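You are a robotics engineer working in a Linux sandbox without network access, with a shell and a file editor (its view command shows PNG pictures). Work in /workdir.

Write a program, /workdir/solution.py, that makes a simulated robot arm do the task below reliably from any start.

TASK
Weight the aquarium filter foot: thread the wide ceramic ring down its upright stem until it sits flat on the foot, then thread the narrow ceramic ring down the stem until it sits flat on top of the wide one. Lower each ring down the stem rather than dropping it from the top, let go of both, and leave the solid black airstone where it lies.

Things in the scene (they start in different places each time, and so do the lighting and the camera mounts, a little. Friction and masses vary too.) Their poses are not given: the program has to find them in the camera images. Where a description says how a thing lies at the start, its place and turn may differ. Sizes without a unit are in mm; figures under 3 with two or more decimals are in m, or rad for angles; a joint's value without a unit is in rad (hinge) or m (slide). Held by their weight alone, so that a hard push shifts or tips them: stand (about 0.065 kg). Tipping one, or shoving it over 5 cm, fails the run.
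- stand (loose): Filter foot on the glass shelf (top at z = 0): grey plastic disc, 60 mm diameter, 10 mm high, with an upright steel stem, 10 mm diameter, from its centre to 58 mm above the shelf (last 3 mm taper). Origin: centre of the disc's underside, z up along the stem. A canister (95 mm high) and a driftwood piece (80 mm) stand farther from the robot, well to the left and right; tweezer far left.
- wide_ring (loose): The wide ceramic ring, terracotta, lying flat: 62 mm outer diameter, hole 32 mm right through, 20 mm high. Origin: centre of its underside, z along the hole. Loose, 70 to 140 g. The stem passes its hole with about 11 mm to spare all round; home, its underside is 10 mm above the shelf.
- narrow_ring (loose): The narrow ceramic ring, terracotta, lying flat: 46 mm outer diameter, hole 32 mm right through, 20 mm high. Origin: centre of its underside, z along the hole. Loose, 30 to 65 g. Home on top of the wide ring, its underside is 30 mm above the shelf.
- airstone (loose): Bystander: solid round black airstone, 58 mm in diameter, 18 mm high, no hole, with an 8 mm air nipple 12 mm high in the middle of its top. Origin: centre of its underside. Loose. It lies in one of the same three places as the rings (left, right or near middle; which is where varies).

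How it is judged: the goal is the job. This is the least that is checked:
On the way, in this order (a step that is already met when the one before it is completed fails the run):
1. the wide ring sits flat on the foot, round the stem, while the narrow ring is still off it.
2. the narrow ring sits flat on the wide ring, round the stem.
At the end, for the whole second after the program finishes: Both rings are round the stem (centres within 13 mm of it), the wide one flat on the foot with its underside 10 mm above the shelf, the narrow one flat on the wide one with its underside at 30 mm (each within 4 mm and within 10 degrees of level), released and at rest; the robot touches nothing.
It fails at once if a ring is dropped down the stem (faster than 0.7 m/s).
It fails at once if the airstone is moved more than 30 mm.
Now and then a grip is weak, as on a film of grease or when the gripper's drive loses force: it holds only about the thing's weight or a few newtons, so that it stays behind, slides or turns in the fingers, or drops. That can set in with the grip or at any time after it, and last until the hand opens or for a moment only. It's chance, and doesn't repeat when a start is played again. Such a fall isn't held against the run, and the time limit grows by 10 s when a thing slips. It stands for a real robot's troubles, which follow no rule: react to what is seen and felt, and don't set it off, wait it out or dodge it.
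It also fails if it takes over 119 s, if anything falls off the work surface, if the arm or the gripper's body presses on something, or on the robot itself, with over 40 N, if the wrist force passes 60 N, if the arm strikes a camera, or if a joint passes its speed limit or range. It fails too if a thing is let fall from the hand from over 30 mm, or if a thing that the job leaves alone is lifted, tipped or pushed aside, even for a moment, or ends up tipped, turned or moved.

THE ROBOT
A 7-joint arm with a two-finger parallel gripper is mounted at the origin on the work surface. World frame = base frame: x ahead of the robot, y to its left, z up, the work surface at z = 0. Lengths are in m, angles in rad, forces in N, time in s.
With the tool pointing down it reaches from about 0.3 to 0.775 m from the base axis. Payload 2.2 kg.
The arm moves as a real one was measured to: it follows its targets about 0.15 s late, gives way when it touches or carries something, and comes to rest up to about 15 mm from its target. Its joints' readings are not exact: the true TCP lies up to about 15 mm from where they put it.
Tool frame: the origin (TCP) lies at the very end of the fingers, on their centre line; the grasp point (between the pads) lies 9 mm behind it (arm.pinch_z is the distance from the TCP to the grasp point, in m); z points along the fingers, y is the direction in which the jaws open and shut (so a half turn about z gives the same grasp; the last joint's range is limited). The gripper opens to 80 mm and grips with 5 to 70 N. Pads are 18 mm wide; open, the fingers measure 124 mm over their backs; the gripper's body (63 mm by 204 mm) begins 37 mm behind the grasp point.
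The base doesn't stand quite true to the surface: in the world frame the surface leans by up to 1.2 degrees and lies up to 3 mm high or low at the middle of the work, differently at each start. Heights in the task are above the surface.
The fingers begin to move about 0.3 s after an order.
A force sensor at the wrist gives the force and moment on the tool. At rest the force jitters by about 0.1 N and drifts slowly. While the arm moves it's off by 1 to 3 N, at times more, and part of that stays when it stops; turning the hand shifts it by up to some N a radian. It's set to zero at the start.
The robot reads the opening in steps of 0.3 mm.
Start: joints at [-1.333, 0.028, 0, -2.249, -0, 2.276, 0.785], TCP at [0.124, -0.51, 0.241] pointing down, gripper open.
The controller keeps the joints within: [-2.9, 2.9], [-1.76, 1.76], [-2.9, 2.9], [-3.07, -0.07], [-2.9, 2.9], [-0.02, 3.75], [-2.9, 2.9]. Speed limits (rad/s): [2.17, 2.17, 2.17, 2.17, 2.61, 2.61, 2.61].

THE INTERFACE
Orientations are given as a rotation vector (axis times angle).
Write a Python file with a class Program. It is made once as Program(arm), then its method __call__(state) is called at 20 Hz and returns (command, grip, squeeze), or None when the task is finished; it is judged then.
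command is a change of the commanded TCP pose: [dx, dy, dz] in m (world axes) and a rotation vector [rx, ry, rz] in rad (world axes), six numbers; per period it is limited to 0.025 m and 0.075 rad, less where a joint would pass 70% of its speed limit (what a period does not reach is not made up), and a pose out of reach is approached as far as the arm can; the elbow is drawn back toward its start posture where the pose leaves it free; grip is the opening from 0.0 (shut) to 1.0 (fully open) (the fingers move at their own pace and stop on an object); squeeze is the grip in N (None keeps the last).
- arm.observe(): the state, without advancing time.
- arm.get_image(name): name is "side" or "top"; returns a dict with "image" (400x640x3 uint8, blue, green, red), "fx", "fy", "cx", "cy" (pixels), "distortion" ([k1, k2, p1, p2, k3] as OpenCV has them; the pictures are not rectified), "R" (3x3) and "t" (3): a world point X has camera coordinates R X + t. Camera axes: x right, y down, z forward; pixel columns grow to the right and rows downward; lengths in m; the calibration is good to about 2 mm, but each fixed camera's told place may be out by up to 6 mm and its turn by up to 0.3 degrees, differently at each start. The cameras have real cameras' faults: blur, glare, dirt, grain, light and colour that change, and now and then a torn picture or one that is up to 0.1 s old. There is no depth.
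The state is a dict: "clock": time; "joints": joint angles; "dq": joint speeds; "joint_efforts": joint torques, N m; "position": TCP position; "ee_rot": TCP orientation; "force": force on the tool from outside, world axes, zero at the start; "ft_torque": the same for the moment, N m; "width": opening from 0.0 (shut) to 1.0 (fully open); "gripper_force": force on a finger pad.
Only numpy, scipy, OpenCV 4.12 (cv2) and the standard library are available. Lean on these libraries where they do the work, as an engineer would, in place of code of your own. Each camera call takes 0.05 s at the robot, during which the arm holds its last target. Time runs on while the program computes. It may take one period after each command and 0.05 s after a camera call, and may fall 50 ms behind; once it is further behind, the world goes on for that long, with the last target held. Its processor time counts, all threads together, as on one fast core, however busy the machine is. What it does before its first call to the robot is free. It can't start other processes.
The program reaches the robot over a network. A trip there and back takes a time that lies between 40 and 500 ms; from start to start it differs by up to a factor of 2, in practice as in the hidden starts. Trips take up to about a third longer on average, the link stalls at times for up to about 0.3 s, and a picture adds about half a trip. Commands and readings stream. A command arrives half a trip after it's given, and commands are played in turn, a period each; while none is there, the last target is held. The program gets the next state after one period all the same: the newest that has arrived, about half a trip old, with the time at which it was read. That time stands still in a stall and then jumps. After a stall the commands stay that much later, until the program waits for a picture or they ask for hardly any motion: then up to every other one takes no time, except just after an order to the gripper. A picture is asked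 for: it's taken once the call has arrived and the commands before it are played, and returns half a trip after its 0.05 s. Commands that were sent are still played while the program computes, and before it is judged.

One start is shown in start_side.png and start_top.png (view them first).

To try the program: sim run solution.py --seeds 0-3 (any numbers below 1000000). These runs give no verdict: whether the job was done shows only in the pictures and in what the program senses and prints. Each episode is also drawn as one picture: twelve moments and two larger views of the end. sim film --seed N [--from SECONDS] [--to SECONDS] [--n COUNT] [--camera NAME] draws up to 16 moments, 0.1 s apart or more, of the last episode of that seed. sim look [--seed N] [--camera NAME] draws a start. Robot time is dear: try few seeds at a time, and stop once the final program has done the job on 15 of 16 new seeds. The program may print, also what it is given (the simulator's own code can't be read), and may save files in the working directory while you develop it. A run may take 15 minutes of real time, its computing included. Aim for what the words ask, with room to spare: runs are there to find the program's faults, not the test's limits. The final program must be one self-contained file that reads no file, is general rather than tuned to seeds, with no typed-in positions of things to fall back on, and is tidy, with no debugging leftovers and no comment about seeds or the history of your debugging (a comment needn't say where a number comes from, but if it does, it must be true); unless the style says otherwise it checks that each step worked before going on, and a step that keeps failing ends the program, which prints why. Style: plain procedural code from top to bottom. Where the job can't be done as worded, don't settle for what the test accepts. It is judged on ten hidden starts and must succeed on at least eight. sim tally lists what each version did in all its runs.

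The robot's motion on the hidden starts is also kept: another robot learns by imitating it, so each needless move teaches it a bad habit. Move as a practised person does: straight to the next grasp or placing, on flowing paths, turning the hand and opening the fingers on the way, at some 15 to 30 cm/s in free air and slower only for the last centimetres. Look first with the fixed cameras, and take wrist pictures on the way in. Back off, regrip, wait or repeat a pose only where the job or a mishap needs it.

View /workdir/start_side.png

View /workdir/start_top.png

```bash
cd /workdir; ls -la; sim --help; sim run --help; sim look --help; sim film --help; nproc; python3 -c "import cv2,scipy,numpy;print(cv2.__version__,scipy.__version__,numpy.__version__)"
```

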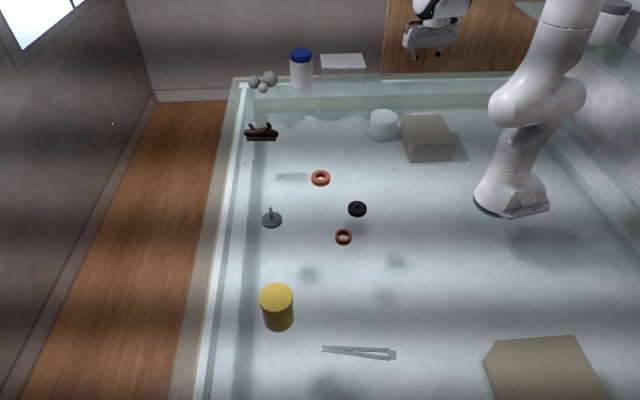

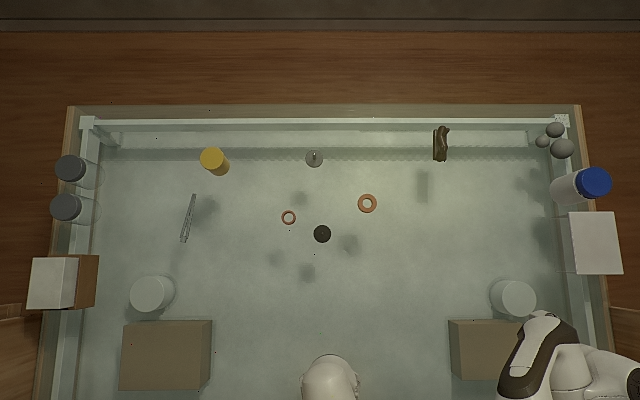

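```text
total 580
drwxr-xr-x  3 agent agent   4096 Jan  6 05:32 .
drwxr-xr-x 23 root  root    4096 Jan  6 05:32 ..
drwxr-xr-x  2 agent agent   4096 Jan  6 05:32 pics
-rw-r--r--  1 agent agent 272722 Jan  1  1970 start_side.png
-rw-r--r--  1 agent agent 306654 Jan  1  1970 start_top.png
usage: sim [-h] {run,look,film,tally} ...

positional arguments:
  {run,look,film,tally}

options:
  -h, --help            show this help message and exit
usage: sim run [-h] [--seeds SEEDS] [--film] program

positional arguments:
  program

options:
  -h, --help     show this help message and exit
  --seeds SEEDS
  --film
usage: sim look [-h] [--seed SEED] [--camera CAMERA]

options:
  -h, --help       show this help message and exit
  --seed SEED
  --camera CAMERA
usage: sim film [-h] [--seed SEED] [--from START] [--to STOP] [--n N]
                [--camera CAMERA]

options:
  -h, --help       show this help message and exit
  --seed SEED
  --from START
  --to STOP
  --n N
  --camera CAMERA
4
4.12.0 1.16.1 2.3.5
```

```bash
cd /workdir; mkdir -p data; cat > grab.py <<'E'
import numpy as np, pickle, time, os
class Program:
    def __init__(s, arm):
        s.arm=arm
        print([a for a in dir(arm) if not a.startswith('_')], arm.pinch_z)
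    def __call__(s, st):
        print(st)
        d={'st':st,'side':[],'top':[]}
        for i in range(4):
            for n in('side','top'):
                d[n].append(s.arm.get_image(n)); print(s.arm.observe()['clock'])
        for n in('side','top'):
            print({k:v for k,v in d[n][0].items() if k!='image'})
        pickle.dump(d,open('data/g_%d.pkl'%time.time_ns(),'wb'))
        return None
E
sim run grab.py --seeds 0-1; ls data pics; sim look --seed 2; sim tally
```

```text
seed 0: ran (6.68 s)
  peaks (forces smoothed over 0.04 s; joint_speed as a share of its limit): {'wrist_N': 0.07, 'joint_speed': 0.0}
  printed:
    ['PlanningError', 'get_image', 'observe', 'pinch_z'] 0.0088
    {'clock': 0.0, 'joints': array([-1.33310581e+00,  3.13992714e-02,  1.10900020e-04, -2.24807946e+00,
           -7.20190553e-08,  2.27635439e+00,  7.85410793e-01]), 'dq': array([-0.00087479, -0.00030161, -0.00081518,  0.00035637,  0.00048837,
            0.00121597,  0.0001631 ]), 'joint_efforts': array([-1.22245915e-01, -2.99939845e+01, -2.05450785e-03,  2.14064937e+01,
            4.71193470e-01,  2.43138586e+00, -2.91227437e-02]), 'position': array([ 0.12365594, -0.51015641,  0.23949575]), 'ee_rot': array([-2.46773078,  1.94106795,  0.00385174]), 'force': array([0., 0., 0.]), 'ft_torque': array([-0.00373422, -0.00241543, -0.00561686]), 'gripper_force': 0.0, 'width': 1.0017391304347827}
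    0.4583
    1.125
    1.775
    2.4667
    3.1667
    3.8417
    4.525
    5.1667
    {'fx': 390.29, 'fy': 389.74, 'cx': 325.39, 'cy': 200.27, 'distortion': array([-0.05142,  0.05872, -0.00047,  0.00085, -0.01933]), 'R': array([[-0.99638993,  0.08307416,  0.01748709],
           [ 0.0453243 ,  0.69472517, -0.71784584],
           [-0.07178316, -0.71446177, -0.69598244]]), 't': array([ 0.54430298, -0.00883745,  1.21663589])}
    {'fx': 360.09444444444443, 'fy': 359.6388888888889, 'cx': 323.3777777777778, 'cy': 199.73888888888888, 'distortion': array([-0.0562 ,  0.06441,  0.0006 ,  0.00081, -0.02084]), 'R': array([[-0.00730055, -0.99992979, -0.00933364],
           [-0.98372532,  0.00885738, -0.1794604 ],
           [ 0.17953047,  0.00787157, -0.98372092]]), 't': array([0.01724776, 0.54497024, 1.08125794])}
seed 1: ran (6.82 s)
  peaks (forces smoothed over 0.04 s; joint_speed as a share of its limit): {'wrist_N': 0.07, 'joint_speed': 0.0}
  printed:
    ['PlanningError', 'get_image', 'observe', 'pinch_z'] 0.0088
    {'clock': 0.0, 'joints': array([-1.33312934e+00,  3.13956033e-02,  1.01282366e-04, -2.24809066e+00,
            1.94997553e-06,  2.27637222e+00,  7.85397178e-01]), 'dq': array([-0.00069862, -0.00016627,  0.00102876,  0.00096009,  0.00055862,
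            0.00066737,  0.00025412]), 'joint_efforts': array([  0.4550992 , -30.11006187,   0.57239907,  21.38652422,
             0.51173151,   2.43762965,  -0.03047818]), 'position': array([ 0.12363915, -0.51016017,  0.23949439]), 'ee_rot': array([-2.46771476,  1.94109698,  0.00383777]), 'force': array([0., 0., 0.]), 'ft_torque': array([ 0.00554278, -0.01268162,  0.00375199]), 'gripper_force': 0.0, 'width': 1.0017391304347827}
    0.475
    1.1667
    1.8417
    2.5833
    3.2917
    3.95
    4.625
    5.325
    {'fx': 390.29, 'fy': 389.74, 'cx': 325.39, 'cy': 200.27, 'distortion': array([-0.05142,  0.05872, -0.00047,  0.00085, -0.01933]), 'R': array([[-9.93113189e-01,  1.17155329e-01,  9.06714447e-04],
           [ 8.02899135e-02,  6.86204333e-01, -7.22964137e-01],
           [-8.53212924e-02, -7.17912420e-01, -6.90884965e-01]]), 't': array([ 0.53783735, -0.03727964,  1.2425364 ])}
    {'fx': 360.09444444444443, 'fy': 359.6388888888889, 'cx': 323.3777777777778, 'cy': 199.73888888888888, 'distortion': array([-0.0562 ,  0.06441,  0.0006 ,  0.00081, -0.02084]), 'R': array([[-1.98968071e-02, -9.99797347e-01, -3.06286867e-03],
           [-9.84928297e-01,  2.01271715e-02, -1.71788086e-01],
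           [ 1.71814920e-01, -4.01328383e-04, -9.85129165e-01]]), 't': array([0.039167  , 0.54130968, 1.10671746])}
2 run
data:
g_1799213574640352832.pkl
g_1799213574870483707.pkl

pics:
picture: /workdir/pics/look_1.png
version 1, grab.py: 2 runs, on seeds 0-1; peak wrist force 0 N, highest fall 0 mm, largest shift of a thing to be left alone 0 mm
The program as it stands hasn't run.
```

View /workdir/pics/look_1.png

```bash
cd /workdir; cat > v.py <<'E'
import pickle,glob,cv2,numpy as np
rows=[]
for f in sorted(glob.glob('data/g_*.pkl')):
    d=pickle.load(open(f,'rb'))
    r=[]
    for n,(x,y) in(('side',(240,150)),('top',(255,130))):
        im=d[n][0]['image'][y:y+130,x:x+150]
        r.append(cv2.resize(im,None,fx=5,fy=5,interpolation=cv2.INTER_CUBIC))
        c=d[n][0]; print(n,-c['R'].T@c['t'])
    rows.append(np.hstack(r))
cv2.imwrite('v.png',np.vstack(rows))
E
python3 v.py
```

View /workdir/v.png

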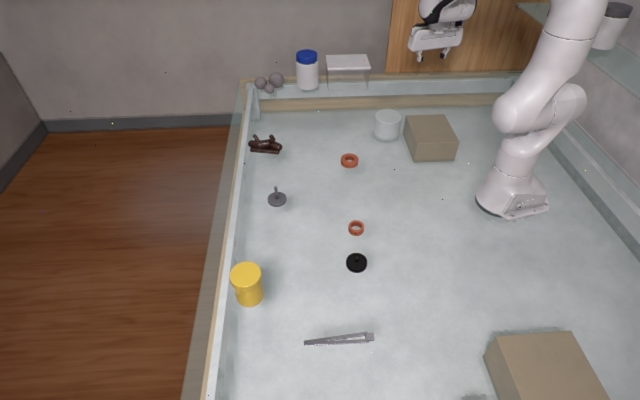

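```text
side [0.63007253 0.83016191 0.83089501]
top [0.3421082  0.00390834 1.16161762]
side [0.64314136 0.85460325 0.83101021]
top [0.34377995 0.02870819 1.18337016]
```

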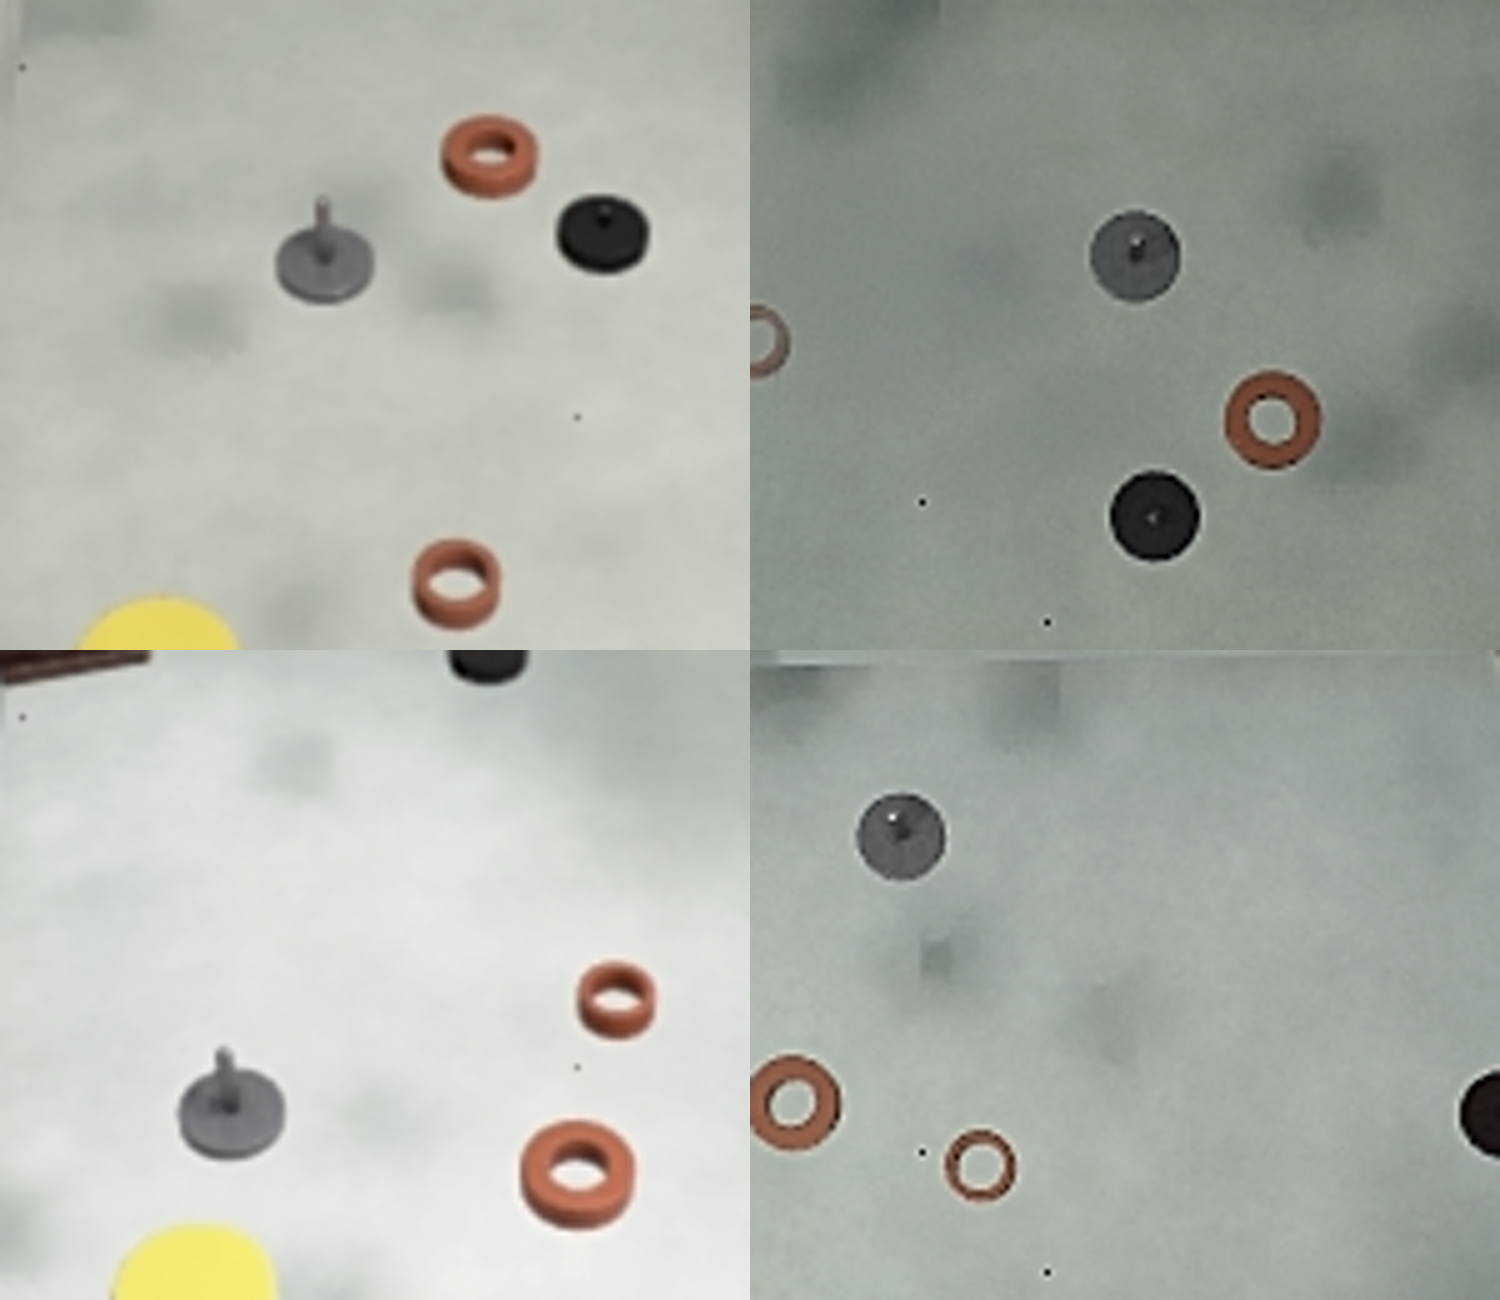

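```bash
cd /workdir; cat > exp1.py <<'E'
import numpy as np, pickle, time, cv2
from scipy.spatial.transform import Rotation as Ro
def back(c,uv,z):
    K=np.array([[c['fx'],0,c['cx']],[0,c['fy'],c['cy']],[0,0,1]])
    n=cv2.undistortPoints(np.array([[uv]],float),K,c['distortion'])[0,0]
    d=c['R'].T@np.r_[n,1]; o=-c['R'].T@c['t']
    return o+d*(z-o[2])/d[2]
class Program:
    def __init__(s, arm):
        s.arm=arm; s.g=None; s.log=[]; s.pics=[]
    def __call__(s, st):
        s.st=st
        if s.g is None: s.g=s.run()
        r=next(s.g,None)
        if r is None: pickle.dump((s.log,s.pics),open('data/e1_%d.pkl'%time.time_ns(),'wb'))
        return r
    def step(s,p,yaw):
        s.log.append((s.st,s.p.copy(),s.yaw,s.grip,s.tag))
        c=np.r_[p-s.p,0,0,yaw-s.yaw]; s.p=p.copy(); s.yaw=yaw
        yield c,s.grip,30.
    def move(s,p,T,yaw=None):
        p0,y0=s.p.copy(),s.yaw; yaw=y0 if yaw is None else yaw
        n=int(T*20)
        for i in range(1,n+1):
            u=i/n; u=u**3*(10-15*u+6*u*u)
            yield from s.step(p0+u*(np.array(p)-p0),y0+u*(yaw-y0))
    def pic(s,names=('side','top')):
        for n in names:
            c=s.arm.get_image(n); s.pics.append((s.tag,n,c,s.arm.observe(),s.p.copy()))
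        return c
    def run(s):
        s.p=s.st['position'].copy(); R=Ro.from_rotvec(s.st['ee_rot']).as_matrix(); s.yaw=np.arctan2(R[1,0],R[0,0]); s.grip=1.;s.tag='start'
        c=s.pic()
        lab=cv2.cvtColor(c['image'],cv2.COLOR_BGR2LAB).astype(float)
        m=(lab[...,1]-np.median(lab[150:260,220:420,1])>12).astype(np.uint8)
        n,l,stt,ce=cv2.connectedComponentsWithStats(m)
        cand=[(stt[i,4],back(c,ce[i],.01)) for i in range(1,n)]
        cand=[x for x in cand if .35<x[1][0]<.62 and abs(x[1][1])<.3]
        cand.sort(key=lambda x:-x[0]); print(cand)
        w=cand[0][1]
        s.tag='go'
        yield from s.move([w[0],w[1],.12],3.,-np.pi/2)
        yield from s.move(s.p,1.); s.tag='h120'; s.pic()
        yield from s.move([w[0],w[1],.05],1.)
        yield from s.move(s.p,1.); s.tag='h50'; s.pic()
        s.tag='small'
        for d in([.004,0,0],[0,.004,0],[-.008,0,0],[0,-.008,0]):
            yield from s.move(s.p+d,.3); yield from s.move(s.p,1.)
        s.tag='aside'
        yield from s.move([.56,0,.06],1.5)
        yield from s.move([.56,0,.03],.8)
        yield from s.move(s.p,1.); s.pic()
        s.tag='touch'
        yield from s.move(s.p,.2)
        f0=s.st['force'][2]
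        while s.st['force'][2]-f0<5 and s.p[2]>-.03:
            yield from s.step(s.p+[0,0,-.0006],s.yaw)
        yield from s.move(s.p,1.5); s.pic(); s.tag='up'
        for i in range(50): yield from s.step(s.p+[0,0,.0006],s.yaw)
        yield from s.move(s.p,1.)
        s.tag='far'
        yield from s.move([.58,0,.12],1.)
        yield from s.move([.66,0,.10],1.)
        yield from s.move(s.p,1.); s.pic()
        s.grip=.5;s.tag='grip'
        yield from s.move(s.p,2.); s.pic()
E
sim run exp1.py --seeds 0; python3 -c "import matplotlib; print(matplotlib.__version__)"; ls pics
```

```text
seed 0: ran (37.77 s, 0.1 s of it while the program computed)
  peaks (forces smoothed over 0.04 s; joint_speed as a share of its limit): {'wrist_N': 10.99, 'joint_speed': 0.37}
  printed:
    [(np.int32(194), array([ 0.50585543, -0.10176093,  0.01      ]))]
seed 0 drawn, picture: /workdir/pics/film_3_0.png
1 run
film_3_0.png
look_1.png
Traceback (most recent call last):
  File "<string>", line 1, in <module>
    import matplotlib; print(matplotlib.__version__)
    ^^^^^^^^^^^^^^^^^
ModuleNotFoundError: No module named 'matplotlib'
```

```bash
cd /workdir; cat > a1.py <<'E'
import pickle,glob,cv2,numpy as np
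from scipy.spatial.transform import Rotation as Ro
np.set_printoptions(precision=1,suppress=True,linewidth=200)
log,pics=pickle.load(open(sorted(glob.glob('data/e1_*'))[-1],'rb'))
for i,(st,p,yaw,g,tag) in enumerate(log):
    if i%4==0 or (tag=='touch' and i%2==0):
        e=(Ro.from_rotvec(st['ee_rot'])*(Ro.from_euler('z',yaw)*Ro.from_euler('x',np.pi)).inv()).as_rotvec()
        print(i,tag,'%.2f'%st['clock'],p*1e3,(st['position']-p)*1e3,np.degrees(e),st['force'],'%.2f'%st['width'])
def proj(c,X):
    K=np.array([[c['fx'],0,c['cx']],[0,c['fy'],c['cy']],[0,0,1]])
    return cv2.projectPoints(np.array(X,float).reshape(-1,3),cv2.Rodrigues(c['R'])[0],c['t'],K,c['distortion'])[0][:,0]
T={'side':[],'top':[]}
for tag,n,c,st,p in pics[2:]:
    u=proj(c,st['position'])[0]; x,y=int(u[0])-50,int(u[1])-60
    im=cv2.resize(c['image'][y:y+100,x:x+100],None,fx=5,fy=5,interpolation=cv2.INTER_CUBIC)
    R=Ro.from_rotvec(st['ee_rot']).as_matrix()
    for s in(-1,0,1):
        q=(proj(c,st['position']+R[:,1]*s*.04*st['width'])[0]-[x,y]+.5)*5
        cv2.circle(im,(int(q[0]),int(q[1])),2,(0,255,0),-1)
    T[n].append(im)
for n in T: cv2.imwrite(n+'.png',np.vstack([np.hstack(T[n][:3]),np.hstack(T[n][3:6])]))
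E
python3 a1.py
```

View /workdir/side.png

View /workdir/top.png

View /workdir/pics/film_3_0.png

```text
0 go 0.00 [ 123.7 -510.2  239.5] [0. 0. 0.] [ 0.2  0.  -0. ] [0. 0. 0.] 1.00
4 go 1.42 [ 124.7 -509.1  239.2] [-1.  -1.1  0.3] [0.2 0.  0. ] [-0.   0.1  0. ] 1.00
8 go 1.64 [ 131.  -502.3  237.2] [-7.4 -7.9  2.3] [0.2 0.  0.3] [ 0.  -0.   0.1] 1.00
12 go 1.83 [ 145.8 -486.5  232.6] [-22.1 -23.7   6.9] [0.2 0.  0.8] [-0.  -0.  -0.1] 1.00
16 go 2.04 [ 170.2 -460.4  224.9] [-46.5 -49.8  14.6] [0.2 0.  1.7] [-0.1 -0.1 -0. ] 1.00
20 go 2.22 [ 203.9 -424.4  214.4] [-76.3 -82.5  22.8] [0.5 0.1 3.3] [-1.2 -0.6  0.4] 1.00
24 go 2.43 [ 245.  -380.5  201.6] [-100.2 -111.6   27.3] [1.6 0.3 4.9] [-0.2 -0.3 -0.7] 1.00
28 go 2.61 [ 290.9 -331.4  187.2] [-123.7 -139.    34.8] [2.  0.6 6.1] [-0.6 -0.8 -0.2] 1.00
32 go 2.80 [ 338.6 -280.5  172.3] [-139.3 -155.9   40.3] [2.  0.9 7. ] [ 0.3 -0.4 -1. ] 1.00
36 go 3.01 [ 384.5 -231.4  157.9] [-142.4 -158.5   41.9] [1.8 1.2 7.4] [-1.6 -1.7  0.3] 1.00
40 go 3.23 [ 425.6 -187.5  145.1] [-132.2 -144.9   39.6] [1.4 1.3 7.2] [ 0.7 -0.9 -0.8] 1.00
44 go 3.42 [ 459.3 -151.5  134.6] [-123.2 -129.3   40.1] [0.8 1.3 6.9] [-0.7  0.1  0.8] 1.00
48 go 3.64 [ 483.7 -125.4  126.9] [-102.3  -98.5   34.7] [0.5 0.7 5.5] [-1.   0.3 -1.5] 1.00
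52 go 3.84 [ 498.5 -109.6  122.3] [-79.5 -70.8  27.5] [0.4 0.5 4.3] [0.8 0.6 0.4] 1.00
56 go 4.04 [ 504.8 -102.9  120.3] [-52.6 -43.2  19. ] [0.4 0.5 3.1] [0.2 0.2 0.5] 1.00
60 go 4.24 [ 505.9 -101.8  120. ] [-28.6 -18.2  10.3] [0.7 0.6 2.1] [0.6 0.1 0.3] 1.00
64 go 4.44 [ 505.9 -101.8  120. ] [-13.2  -4.3   4.3] [0.8 0.6 1.4] [ 0.4  0.2 -0.1] 1.00
68 go 4.64 [ 505.9 -101.8  120. ] [-6.2  1.   1.3] [0.8 0.6 1.1] [ 0.5  0.3 -0.1] 1.00
72 go 4.81 [ 505.9 -101.8  120. ] [-5.   0.8  0.7] [0.6 0.6 1. ] [-0.1 -0.1 -0. ] 1.00
76 go 5.03 [ 505.9 -101.8  120. ] [-4.9 -0.3  0.2] [0.3 0.7 1.1] [ 0.   0.  -0.1] 1.00
80 h120 5.22 [ 505.9 -101.8  120. ] [-4.8 -0.7 -0.2] [0.1 0.8 1.1] [ 0.1 -0.1  0.1] 1.00
84 h120 6.78 [ 505.9 -101.8  115.9] [-4.3 -1.1  3. ] [-0.3  0.9  0.7] [ 0.1  0.2 -0. ] 1.00
88 h120 7.00 [ 505.9 -101.8   97.8] [-4.3 -1.1 21.2] [-0.3  0.9  0.7] [ 0.1  0.3 -0. ] 1.00
92 h120 7.20 [ 505.9 -101.8   72.2] [-4.4 -1.2 46.7] [-0.3  1.   0.7] [ 0.1  0.2 -0. ] 1.00
96 h120 7.40 [ 505.9 -101.8   54.1] [-5.1 -1.2 62.5] [-0.3  1.2  0.6] [0.  0.2 1. ] 1.00
100 h120 7.55 [ 505.9 -101.8   50. ] [-5.6 -0.5 55.6] [-0.1  1.3  0.6] [0.6 0.3 0.4] 1.00
104 h120 7.79 [ 505.9 -101.8   50. ] [-7.6  0.7 24.3] [0.5 1.3 0.5] [0.1 0.5 0. ] 1.00
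108 h120 8.01 [ 505.9 -101.8   50. ] [-7.6  1.2  2.9] [0.8 1.2 0.4] [-0.2 -0.2 -0.7] 1.00
112 h120 8.18 [ 505.9 -101.8   50. ] [-5.5  0.7 -0.6] [0.7 1.1 0.4] [ 0.1  0.2 -0.2] 1.00
116 h120 8.40 [ 505.9 -101.8   50. ] [-4.5  0.3 -0.1] [0.4 1.  0.5] [-0.  -0.   0.2] 1.00
120 small 8.60 [ 505.9 -101.8   50. ] [-4.7 -0.  -0.3] [0.3 1.1 0.5] [0.1 0.  0.1] 1.00
124 small 10.17 [ 509.  -101.8   50. ] [-7.8 -0.3 -0.6] [0.  1.2 0.3] [-0.1  0.   0.1] 1.00
128 small 10.38 [ 509.9 -101.8   50. ] [-8.6 -0.3 -0.6] [0.  1.2 0.3] [0.1 0.  0.1] 1.00
132 small 10.55 [ 509.9 -101.8   50. ] [-8.6 -0.3 -0.6] [0.  1.2 0.3] [0.  0.  0.1] 1.00
136 small 10.78 [ 509.9 -101.8   50. ] [-5.8 -0.3  0.9] [-0.   0.9  0.2] [-0.2 -0.2  0.2] 1.00
140 small 10.98 [ 509.9 -101.8   50. ] [-4.7 -0.1  1.4] [-0.1  0.8  0.1] [ 0.1  0.1 -0. ] 1.00
144 small 11.19 [ 509.9 -101.8   50. ] [-4.8 -0.2  1.3] [-0.1  0.9 -0.1] [-0.1  0.1 -0.1] 1.00
148 small 11.38 [ 509.9 -100.9   50. ] [-4.8 -0.9  1.2] [-0.1  0.9 -0.2] [-0.1  0.  -0.1] 1.00
152 small 11.59 [509.9 -97.8  50. ] [-4.9 -4.   1.2] [-0.1  0.9 -0.3] [-0.   0.1  0. ] 1.00
156 small 11.79 [509.9 -97.8  50. ] [-4.9 -4.   1.1] [-0.1  0.9 -0.4] [ 0.1  0.1 -0.2] 1.00
160 small 11.99 [509.9 -97.8  50. ] [-4.8 -3.2  1. ] [-0.1  0.9 -0.4] [ 0.1 -0.2 -0.1] 1.00
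164 small 12.20 [509.9 -97.8  50. ] [-4.1  0.4  1. ] [-0.1  0.9 -0.2] [0.2 0.2 0.1] 1.00
168 small 12.39 [509.9 -97.8  50. ] [-4.2 -0.   1. ] [-0.1  0.9 -0.3] [-0.1  0.2 -0. ] 1.00
172 small 12.57 [509.9 -97.8  50. ] [-4.3 -0.3  0.9] [-0.1  0.9 -0.4] [0.2 0.2 0. ] 1.00
176 small 12.80 [503.5 -97.8  50. ] [ 2.1 -0.1  0.9] [-0.1  0.9 -0.5] [0.1 0.2 0.1] 1.00
180 small 12.99 [501.9 -97.8  50. ] [ 3.7 -0.1  0.9] [-0.1  0.9 -0.5] [0.2 0.  0.1] 1.00
184 small 13.19 [501.9 -97.8  50. ] [ 3.7 -0.1  0.8] [-0.1  0.9 -0.5] [0.2 0.2 0.1] 1.00
188 small 13.40 [501.9 -97.8  50. ] [ 1.4 -0.8 -0.4] [-0.1  1.2 -0.5] [ 0.1  0.1 -0. ] 1.00
192 small 13.57 [501.9 -97.8  50. ] [-0.8 -1.  -1.7] [-0.   1.4 -0.5] [ 0.1  0.1 -0.1] 1.00
196 small 13.77 [501.9 -97.8  50. ] [-0.8 -0.7 -1.7] [-0.   1.4 -0.5] [0.1 0.1 0.1] 1.00
200 small 13.99 [501.9 -99.4  50. ] [-0.8  1.  -1.7] [-0.   1.4 -0.5] [0.  0.1 0.1] 1.00
204 small 14.19 [ 501.9 -105.8   50. ] [-0.8  7.3 -1.7] [-0.   1.4 -0.5] [0.1 0.1 0.1] 1.00
208 small 14.39 [ 501.9 -105.8   50. ] [-0.8  7.3 -1.7] [-0.   1.4 -0.5] [0.1 0.2 0. ] 1.00
212 small 14.57 [ 501.9 -105.8   50. ] [-1.   6.2 -1.7] [-0.   1.4 -0.5] [0.2 0.4 0.1] 1.00
216 small 14.78 [ 501.9 -105.8   50. ] [-2.2 -0.6 -1.7] [-0.2  1.4 -0.5] [ 0.  -0.3  0.2] 1.00
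220 small 14.98 [ 501.9 -105.8   50. ] [-2.2 -0.8 -1.7] [-0.2  1.4 -0.4] [ 0.1  0.  -0. ] 1.00
224 aside 15.18 [ 501.9 -105.8   50. ] [-2.2 -0.8 -1.7] [-0.2  1.4 -0.4] [0.1 0.2 0. ] 1.00
228 aside 15.36 [ 503.  -103.7   50.2] [-3.3 -2.8 -1.9] [-0.2  1.4 -0.4] [ 0.2  0.  -0. ] 1.00
232 aside 15.57 [508.9 -92.9  51.2] [ -9.3 -13.7  -2.9] [-0.2  1.4 -0.4] [0.1 0.  0.1] 1.00
236 aside 15.80 [520.3 -72.2  53.2] [-20.6 -34.4  -4.9] [-0.1  1.4 -0.5] [0.1 0.1 0. ] 1.00
240 aside 15.99 [534.6 -46.3  55.6] [-34.2 -58.1  -7.3] [-0.1  1.3 -0.3] [-0.2 -0.3  0.2] 1.00
244 aside 16.19 [547.8 -22.2  57.9] [-41.8 -70.1  -7.7] [-0.1  0.9  0.9] [ 0.3 -0.5 -0.4] 1.00
248 aside 16.39 [556.6  -6.1  59.4] [-38.  -63.8  -4.1] [-0.2  0.   1.6] [-0.8 -1.1  0.4] 1.00
252 aside 16.56 [559.8  -0.3  60. ] [-28.7 -46.9  -1.7] [-0.2 -0.8  1.6] [-0.4 -0.1 -0.1] 1.00
256 aside 16.78 [560.    0.   59.5] [-14.2 -21.2   0.2] [-0.1 -1.1  1.6] [0.1 0.7 0.3] 1.00
260 aside 16.99 [560.    0.   51.7] [-5.3 -6.7  8.8] [-0.1 -1.1  1.5] [0.4 0.1 0.1] 1.00
264 aside 17.18 [560.    0.   38.3] [-1.9 -1.5 22.3] [-0.1 -1.   1.4] [0.1 0.4 0.2] 1.00
268 aside 17.40 [560.    0.   30.5] [-1.8 -1.3 29.1] [-0.1 -0.9  1.4] [-0.   0.   0.2] 1.00
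272 aside 17.59 [560.   0.  30.] [-4.2 -1.2 23.7] [-0.  -0.3  1.4] [-0.   0.3  0.1] 1.00
276 aside 17.74 [560.   0.  30.] [-6.7 -1.1 13.9] [0.  0.5 1.4] [-0.5 -0.1  0. ] 1.00
280 aside 17.99 [560.   0.  30.] [-6.7 -0.9  0.9] [0.1 1.2 1.4] [-0.1  0.3 -0.4] 1.00
284 aside 18.17 [560.   0.  30.] [-5.4 -0.9  0.2] [0.1 1.2 1.4] [ 0.2  0.1 -0.1] 1.00
288 aside 18.38 [560.   0.  30.] [-5.  -1.   0.5] [0.1 1.1 1.4] [0.2 0.2 0.1] 1.00
290 touch 18.48 [560.   0.  30.] [-5.  -1.   0.5] [0.1 1.1 1.4] [ 0.1 -0.  -0. ] 1.00
292 touch 19.95 [560.   0.  30.] [-5.  -1.2  0.4] [0.1 1.1 1.4] [0.  0.  0.1] 1.00
294 touch 20.05 [560.   0.  30.] [-5.  -1.2  0.4] [0.1 1.1 1.4] [ 0.  0. -0.] 1.00
296 touch 20.14 [560.    0.   28.8] [-5.  -1.2  1.6] [0.1 1.1 1.4] [ 0.  -0.   0.1] 1.00
298 touch 20.24 [560.    0.   27.6] [-5.  -1.2  2.8] [0.1 1.1 1.4] [0.1 0.1 0.1] 1.00
300 touch 20.35 [560.    0.   26.4] [-5.  -1.2  4. ] [0.1 1.1 1.4] [0.1 0.1 0. ] 1.00
302 touch 20.43 [560.    0.   25.2] [-5.  -1.2  5.2] [0.1 1.1 1.4] [ 0.1 -0.  -0.1] 1.00
304 touch 20.55 [560.   0.  24.] [-5.  -1.2  6.4] [0.1 1.1 1.4] [ 0.1  0.  -0. ] 1.00
306 touch 20.64 [560.    0.   22.8] [-5.  -1.2  7.6] [0.1 1.1 1.3] [ 0.2 -0.1  0. ] 1.00
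308 touch 20.74 [560.    0.   21.6] [-5.1 -1.2  8.7] [0.  1.1 1.3] [-0.  0. -0.] 1.00
310 touch 20.84 [560.    0.   20.4] [-5.5 -1.2  9.1] [0.  1.2 1.3] [0.1 0.  0.3] 1.00
312 touch 20.95 [560.    0.   19.2] [-5.9 -1.2  8.9] [0.1 1.3 1.3] [-0.1  0.   0.1] 1.00
314 touch 21.02 [560.   0.  18.] [-6.1 -1.2  9.2] [0.1 1.3 1.3] [-0.   0.2  0.1] 1.00
316 touch 21.14 [560.    0.   16.8] [-6.3 -1.2  8.7] [0.1 1.3 1.3] [0.  0.3 0.2] 1.00
318 touch 21.23 [560.    0.   15.6] [-6.3 -1.2  8.9] [0.1 1.2 1.3] [0.4 0.1 0.2] 1.00
320 touch 21.34 [560.    0.   14.4] [-6.3 -1.1  8.9] [0.1 1.2 1.3] [0.1 0.1 0.3] 1.00
322 touch 21.40 [560.    0.   13.2] [-6.3 -1.1  9.4] [0.1 1.2 1.3] [0.2 0.4 0.2] 1.00
324 touch 21.55 [560.   0.  12.] [-6.3 -1.1  8.8] [0.1 1.3 1.2] [-0.2  0.4  0.1] 1.00
326 touch 21.65 [560.    0.   10.8] [-6.  -1.1  9.1] [0.1 1.2 1.2] [-0.   0.5  1.3] 1.00
328 touch 21.72 [560.    0.    9.6] [-5.8 -1.1 10.3] [0.1 1.1 1.2] [-0.4  0.2  2.2] 1.00
330 touch 21.83 [560.    0.    8.4] [-5.6 -1.  11.4] [0.1 1.1 1.2] [-0.6  0.4  3.3] 1.00
332 touch 21.95 [560.    0.    7.2] [-5.4 -1.  12.5] [0.1 1.  1.2] [-1.   0.3  4.5] 1.00
334 touch 22.05 [560.    0.    6.6] [-5.1 -1.  12.9] [0.1 0.9 1.2] [-1.3  0.2  5.7] 1.00
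336 touch 22.15 [560.    0.    6.6] [-4.8 -0.9 12.8] [0.1 0.8 1.2] [-1.4  0.3  6.5] 1.00
338 touch 22.25 [560.    0.    6.6] [-4.5 -0.9 12.7] [0.1 0.8 1.2] [-1.6  0.2  7.6] 1.00
340 touch 22.35 [560.    0.    6.6] [-4.2 -0.9 12.6] [0.1 0.7 1.2] [-1.6  0.4  8.4] 1.00
342 touch 22.44 [560.    0.    6.6] [-3.9 -0.9 12.5] [0.1 0.6 1.2] [-1.7  0.4  9.4] 1.00
344 touch 22.55 [560.    0.    6.6] [-3.6 -0.8 12.3] [0.1 0.5 1.1] [-1.8  0.2 10.2] 1.00
346 touch 22.63 [560.    0.    6.6] [-3.4 -0.8 12.3] [0.1 0.4 1.1] [-1.8  0.1 10.3] 1.00
348 touch 22.75 [560.    0.    6.6] [-3.3 -0.8 12.3] [0.1 0.4 1.1] [-1.7  0.2 10.2] 1.00
350 touch 22.85 [560.    0.    6.6] [-3.3 -0.8 12.3] [0.1 0.4 1.1] [-1.7  0.3 10.3] 1.00
352 touch 22.95 [560.    0.    6.6] [-3.3 -0.8 12.3] [0.1 0.4 1.1] [-1.8  0.2 10.4] 1.00
354 touch 23.05 [560.    0.    6.6] [-3.3 -0.8 12.3] [0.1 0.4 1.1] [-1.9  0.2 10.5] 1.00
356 touch 23.15 [560.    0.    6.6] [-3.3 -0.8 12.3] [0.1 0.4 1.1] [-1.8  0.2 10.4] 1.00
358 touch 23.26 [560.    0.    6.6] [-3.3 -0.8 12.3] [0.1 0.4 1.1] [-1.9  0.2 10.5] 1.00
360 touch 23.32 [560.    0.    6.6] [-3.3 -0.8 12.3] [0.1 0.4 1.1] [-1.9  0.2 10.5] 1.00
362 touch 23.45 [560.    0.    6.6] [-3.3 -0.8 12.3] [0.1 0.4 1.1] [-2.   0.2 10.6] 1.00
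364 up 24.88 [560.    0.    7.2] [-3.3 -0.8 11.7] [0.1 0.4 1.1] [-2.   0.2 10.8] 1.00
368 up 25.08 [560.    0.    9.6] [-3.3 -0.8  9.3] [0.1 0.4 1.1] [-2.1  0.2 10.7] 1.00
372 up 25.27 [560.   0.  12.] [-3.3 -0.8  6.9] [0.1 0.4 1.1] [-2.1  0.1 10.7] 1.00
376 up 25.45 [560.    0.   14.4] [-3.3 -0.8  4.5] [0.1 0.4 1.1] [-1.7  0.1 10. ] 1.00
380 up 25.69 [560.    0.   16.8] [-3.1 -0.8  2.2] [0.1 0.4 1.1] [-1.3  0.2  7.4] 1.00
384 up 25.90 [560.    0.   19.2] [-3.  -0.8 -0.2] [0.1 0.4 1.1] [-1.2  0.2  6.1] 1.00
388 up 26.10 [560.    0.   21.6] [-2.9 -0.8 -2.5] [0.1 0.4 1. ] [-1.2  0.2  4.9] 1.00
392 up 26.30 [560.   0.  24.] [-2.8 -0.8 -4.8] [0.1 0.3 1. ] [-0.5  0.2  2.4] 1.00
396 up 26.45 [560.    0.   26.4] [-2.7 -0.8 -7.2] [0.1 0.3 1. ] [-0.4  0.1  1.4] 1.00
400 up 26.70 [560.    0.   28.8] [-2.3 -1.  -9.3] [0.1 0.3 1. ] [-0.1  0.2 -0.1] 1.00
404 up 26.87 [560.    0.   31.2] [ -1.3  -1.  -11.1] [0.1 0.2 1. ] [-0.3  0.1 -0. ] 1.00
408 up 26.92 [560.    0.   33.6] [ -0.9  -1.  -13.3] [0.1 0.1 1. ] [ 0.   0.2 -0.1] 1.00
412 up 27.30 [560.   0.  36.] [  1.3  -1.  -12.2] [ 0.1 -0.2  1. ] [ 0.4  0.1 -0.3] 1.00
416 up 27.50 [560.    0.   36.6] [  1.8  -1.  -12. ] [ 0.  -0.3  1. ] [0.1 0.3 0. ] 1.00
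420 up 27.68 [560.    0.   36.6] [  2.5  -1.  -10.6] [ 0.  -0.5  1. ] [-0.1  0.  -0.4] 1.00
424 up 27.90 [560.    0.   36.6] [ 4.1 -1.  -7.8] [ 0.  -0.7  1. ] [ 0.2 -0.1  0. ] 1.00
428 up 28.05 [560.    0.   36.6] [ 4.7 -1.  -6.3] [ 0.  -0.8  1. ] [0.  0.1 0.3] 1.00
432 up 28.30 [560.    0.   36.6] [ 4.7 -1.  -5.6] [ 0.  -0.8  1. ] [0.  0.2 0. ] 1.00
436 far 28.42 [560.5   0.   38.8] [ 4.2 -1.  -7.8] [ 0.  -0.8  1. ] [-0.   0.2  0.1] 1.00
440 far 28.68 [564.7   0.   56.2] [ -0.   -1.  -25.2] [ 0.  -0.8  1. ] [ 0.1  0.2 -0.1] 1.00
444 far 28.89 [571.9   0.   86.1] [ -7.2  -1.  -55. ] [ 0.  -0.8  1. ] [0.2 0.1 0. ] 1.00
448 far 29.10 [577.9   0.  111.4] [-13.2  -1.  -80.2] [ 0.  -0.8  1. ] [ 0.1  0.2 -0.1] 1.00
452 far 29.30 [580.    0.  119.9] [-13.2  -1.1 -81.2] [-0. -1.  1.] [-0.9 -0.1 -0.4] 1.00
456 far 29.49 [582.1   0.  119.5] [ -8.1  -1.5 -54.5] [-0.1 -1.2  1. ] [-0.3  0.8 -0.4] 1.00
460 far 29.69 [598.8   0.  115.3] [-18.1  -1.7 -16.5] [-0.2 -1.2  1. ] [-0.1  0.1 -0.2] 1.00
464 far 29.89 [627.5   0.  108.1] [-45.2  -1.6   8.5] [-0.3 -1.   1. ] [0.3 0.3 0.5] 1.00
468 far 30.10 [651.7   0.  102.1] [-70.   -1.7  15.7] [-0.3 -0.9  1. ] [-0.2 -0.  -0. ] 1.00
472 far 30.15 [659.9   0.  100. ] [-77.6  -1.6  18. ] [-0.3 -0.9  1. ] [-0.7  0.   0.1] 1.00
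476 far 30.50 [660.   0. 100.] [-44.5  -1.8  14.8] [-0.3 -1.4  1. ] [-0.   0.3  0.1] 1.00
480 far 30.68 [660.   0. 100.] [-21.5  -1.9   5.3] [-0.2 -1.3  0.9] [-0.2 -0.1  0.1] 1.00
484 far 30.90 [660.   0. 100.] [-4.8 -1.7 -0. ] [-0.2 -1.1  0.9] [ 0.5 -0.   0.1] 1.00
488 far 31.10 [660.   0. 100.] [-1.2 -1.6 -1.2] [-0.2 -1.   0.9] [0.2 0.1 0.1] 1.00
492 far 31.30 [660.   0. 100.] [-1.2 -1.5 -1.1] [-0.2 -0.9  0.9] [0.1 0.1 0.1] 1.00
496 grip 33.01 [660.   0. 100.] [-1.2 -1.5 -1.1] [-0.2 -0.9  0.9] [0.  0.1 0.1] 1.00
500 grip 33.23 [660.   0. 100.] [-1.2 -1.5 -1.1] [-0.2 -0.9  0.9] [0.2 0.1 0.1] 1.00
504 grip 33.42 [660.   0. 100.] [-1.2 -1.5 -1.1] [-0.2 -0.9  0.9] [0.2 0.1 0.2] 1.00
508 grip 33.62 [660.   0. 100.] [-1.2 -1.5 -1.1] [-0.2 -0.9  0.9] [0.2 0.1 0. ] 1.00
512 grip 33.78 [660.   0. 100.] [-1.2 -1.5 -1.1] [-0.2 -0.9  0.9] [ 0.1  0.1 -0. ] 0.83
516 grip 34.00 [660.   0. 100.] [-1.2 -1.5 -1.1] [-0.2 -0.9  0.9] [0.2 0.  0.2] 0.57
520 grip 34.23 [660.   0. 100.] [-1.2 -1.5 -1.1] [-0.2 -0.9  0.9] [0.2 0.  0.1] 0.50
524 grip 34.43 [660.   0. 100.] [-1.2 -1.5 -1.1] [-0.2 -0.9  0.9] [0.1 0.1 0.1] 0.50
528 grip 34.59 [660.   0. 100.] [-1.2 -1.5 -1.1] [-0.2 -0.9  0.9] [0.1 0.1 0.1] 0.50
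532 grip 34.83 [660.   0. 100.] [-1.2 -1.5 -1.1] [-0.2 -0.9  0.9] [0.1 0.1 0.1] 0.50
```

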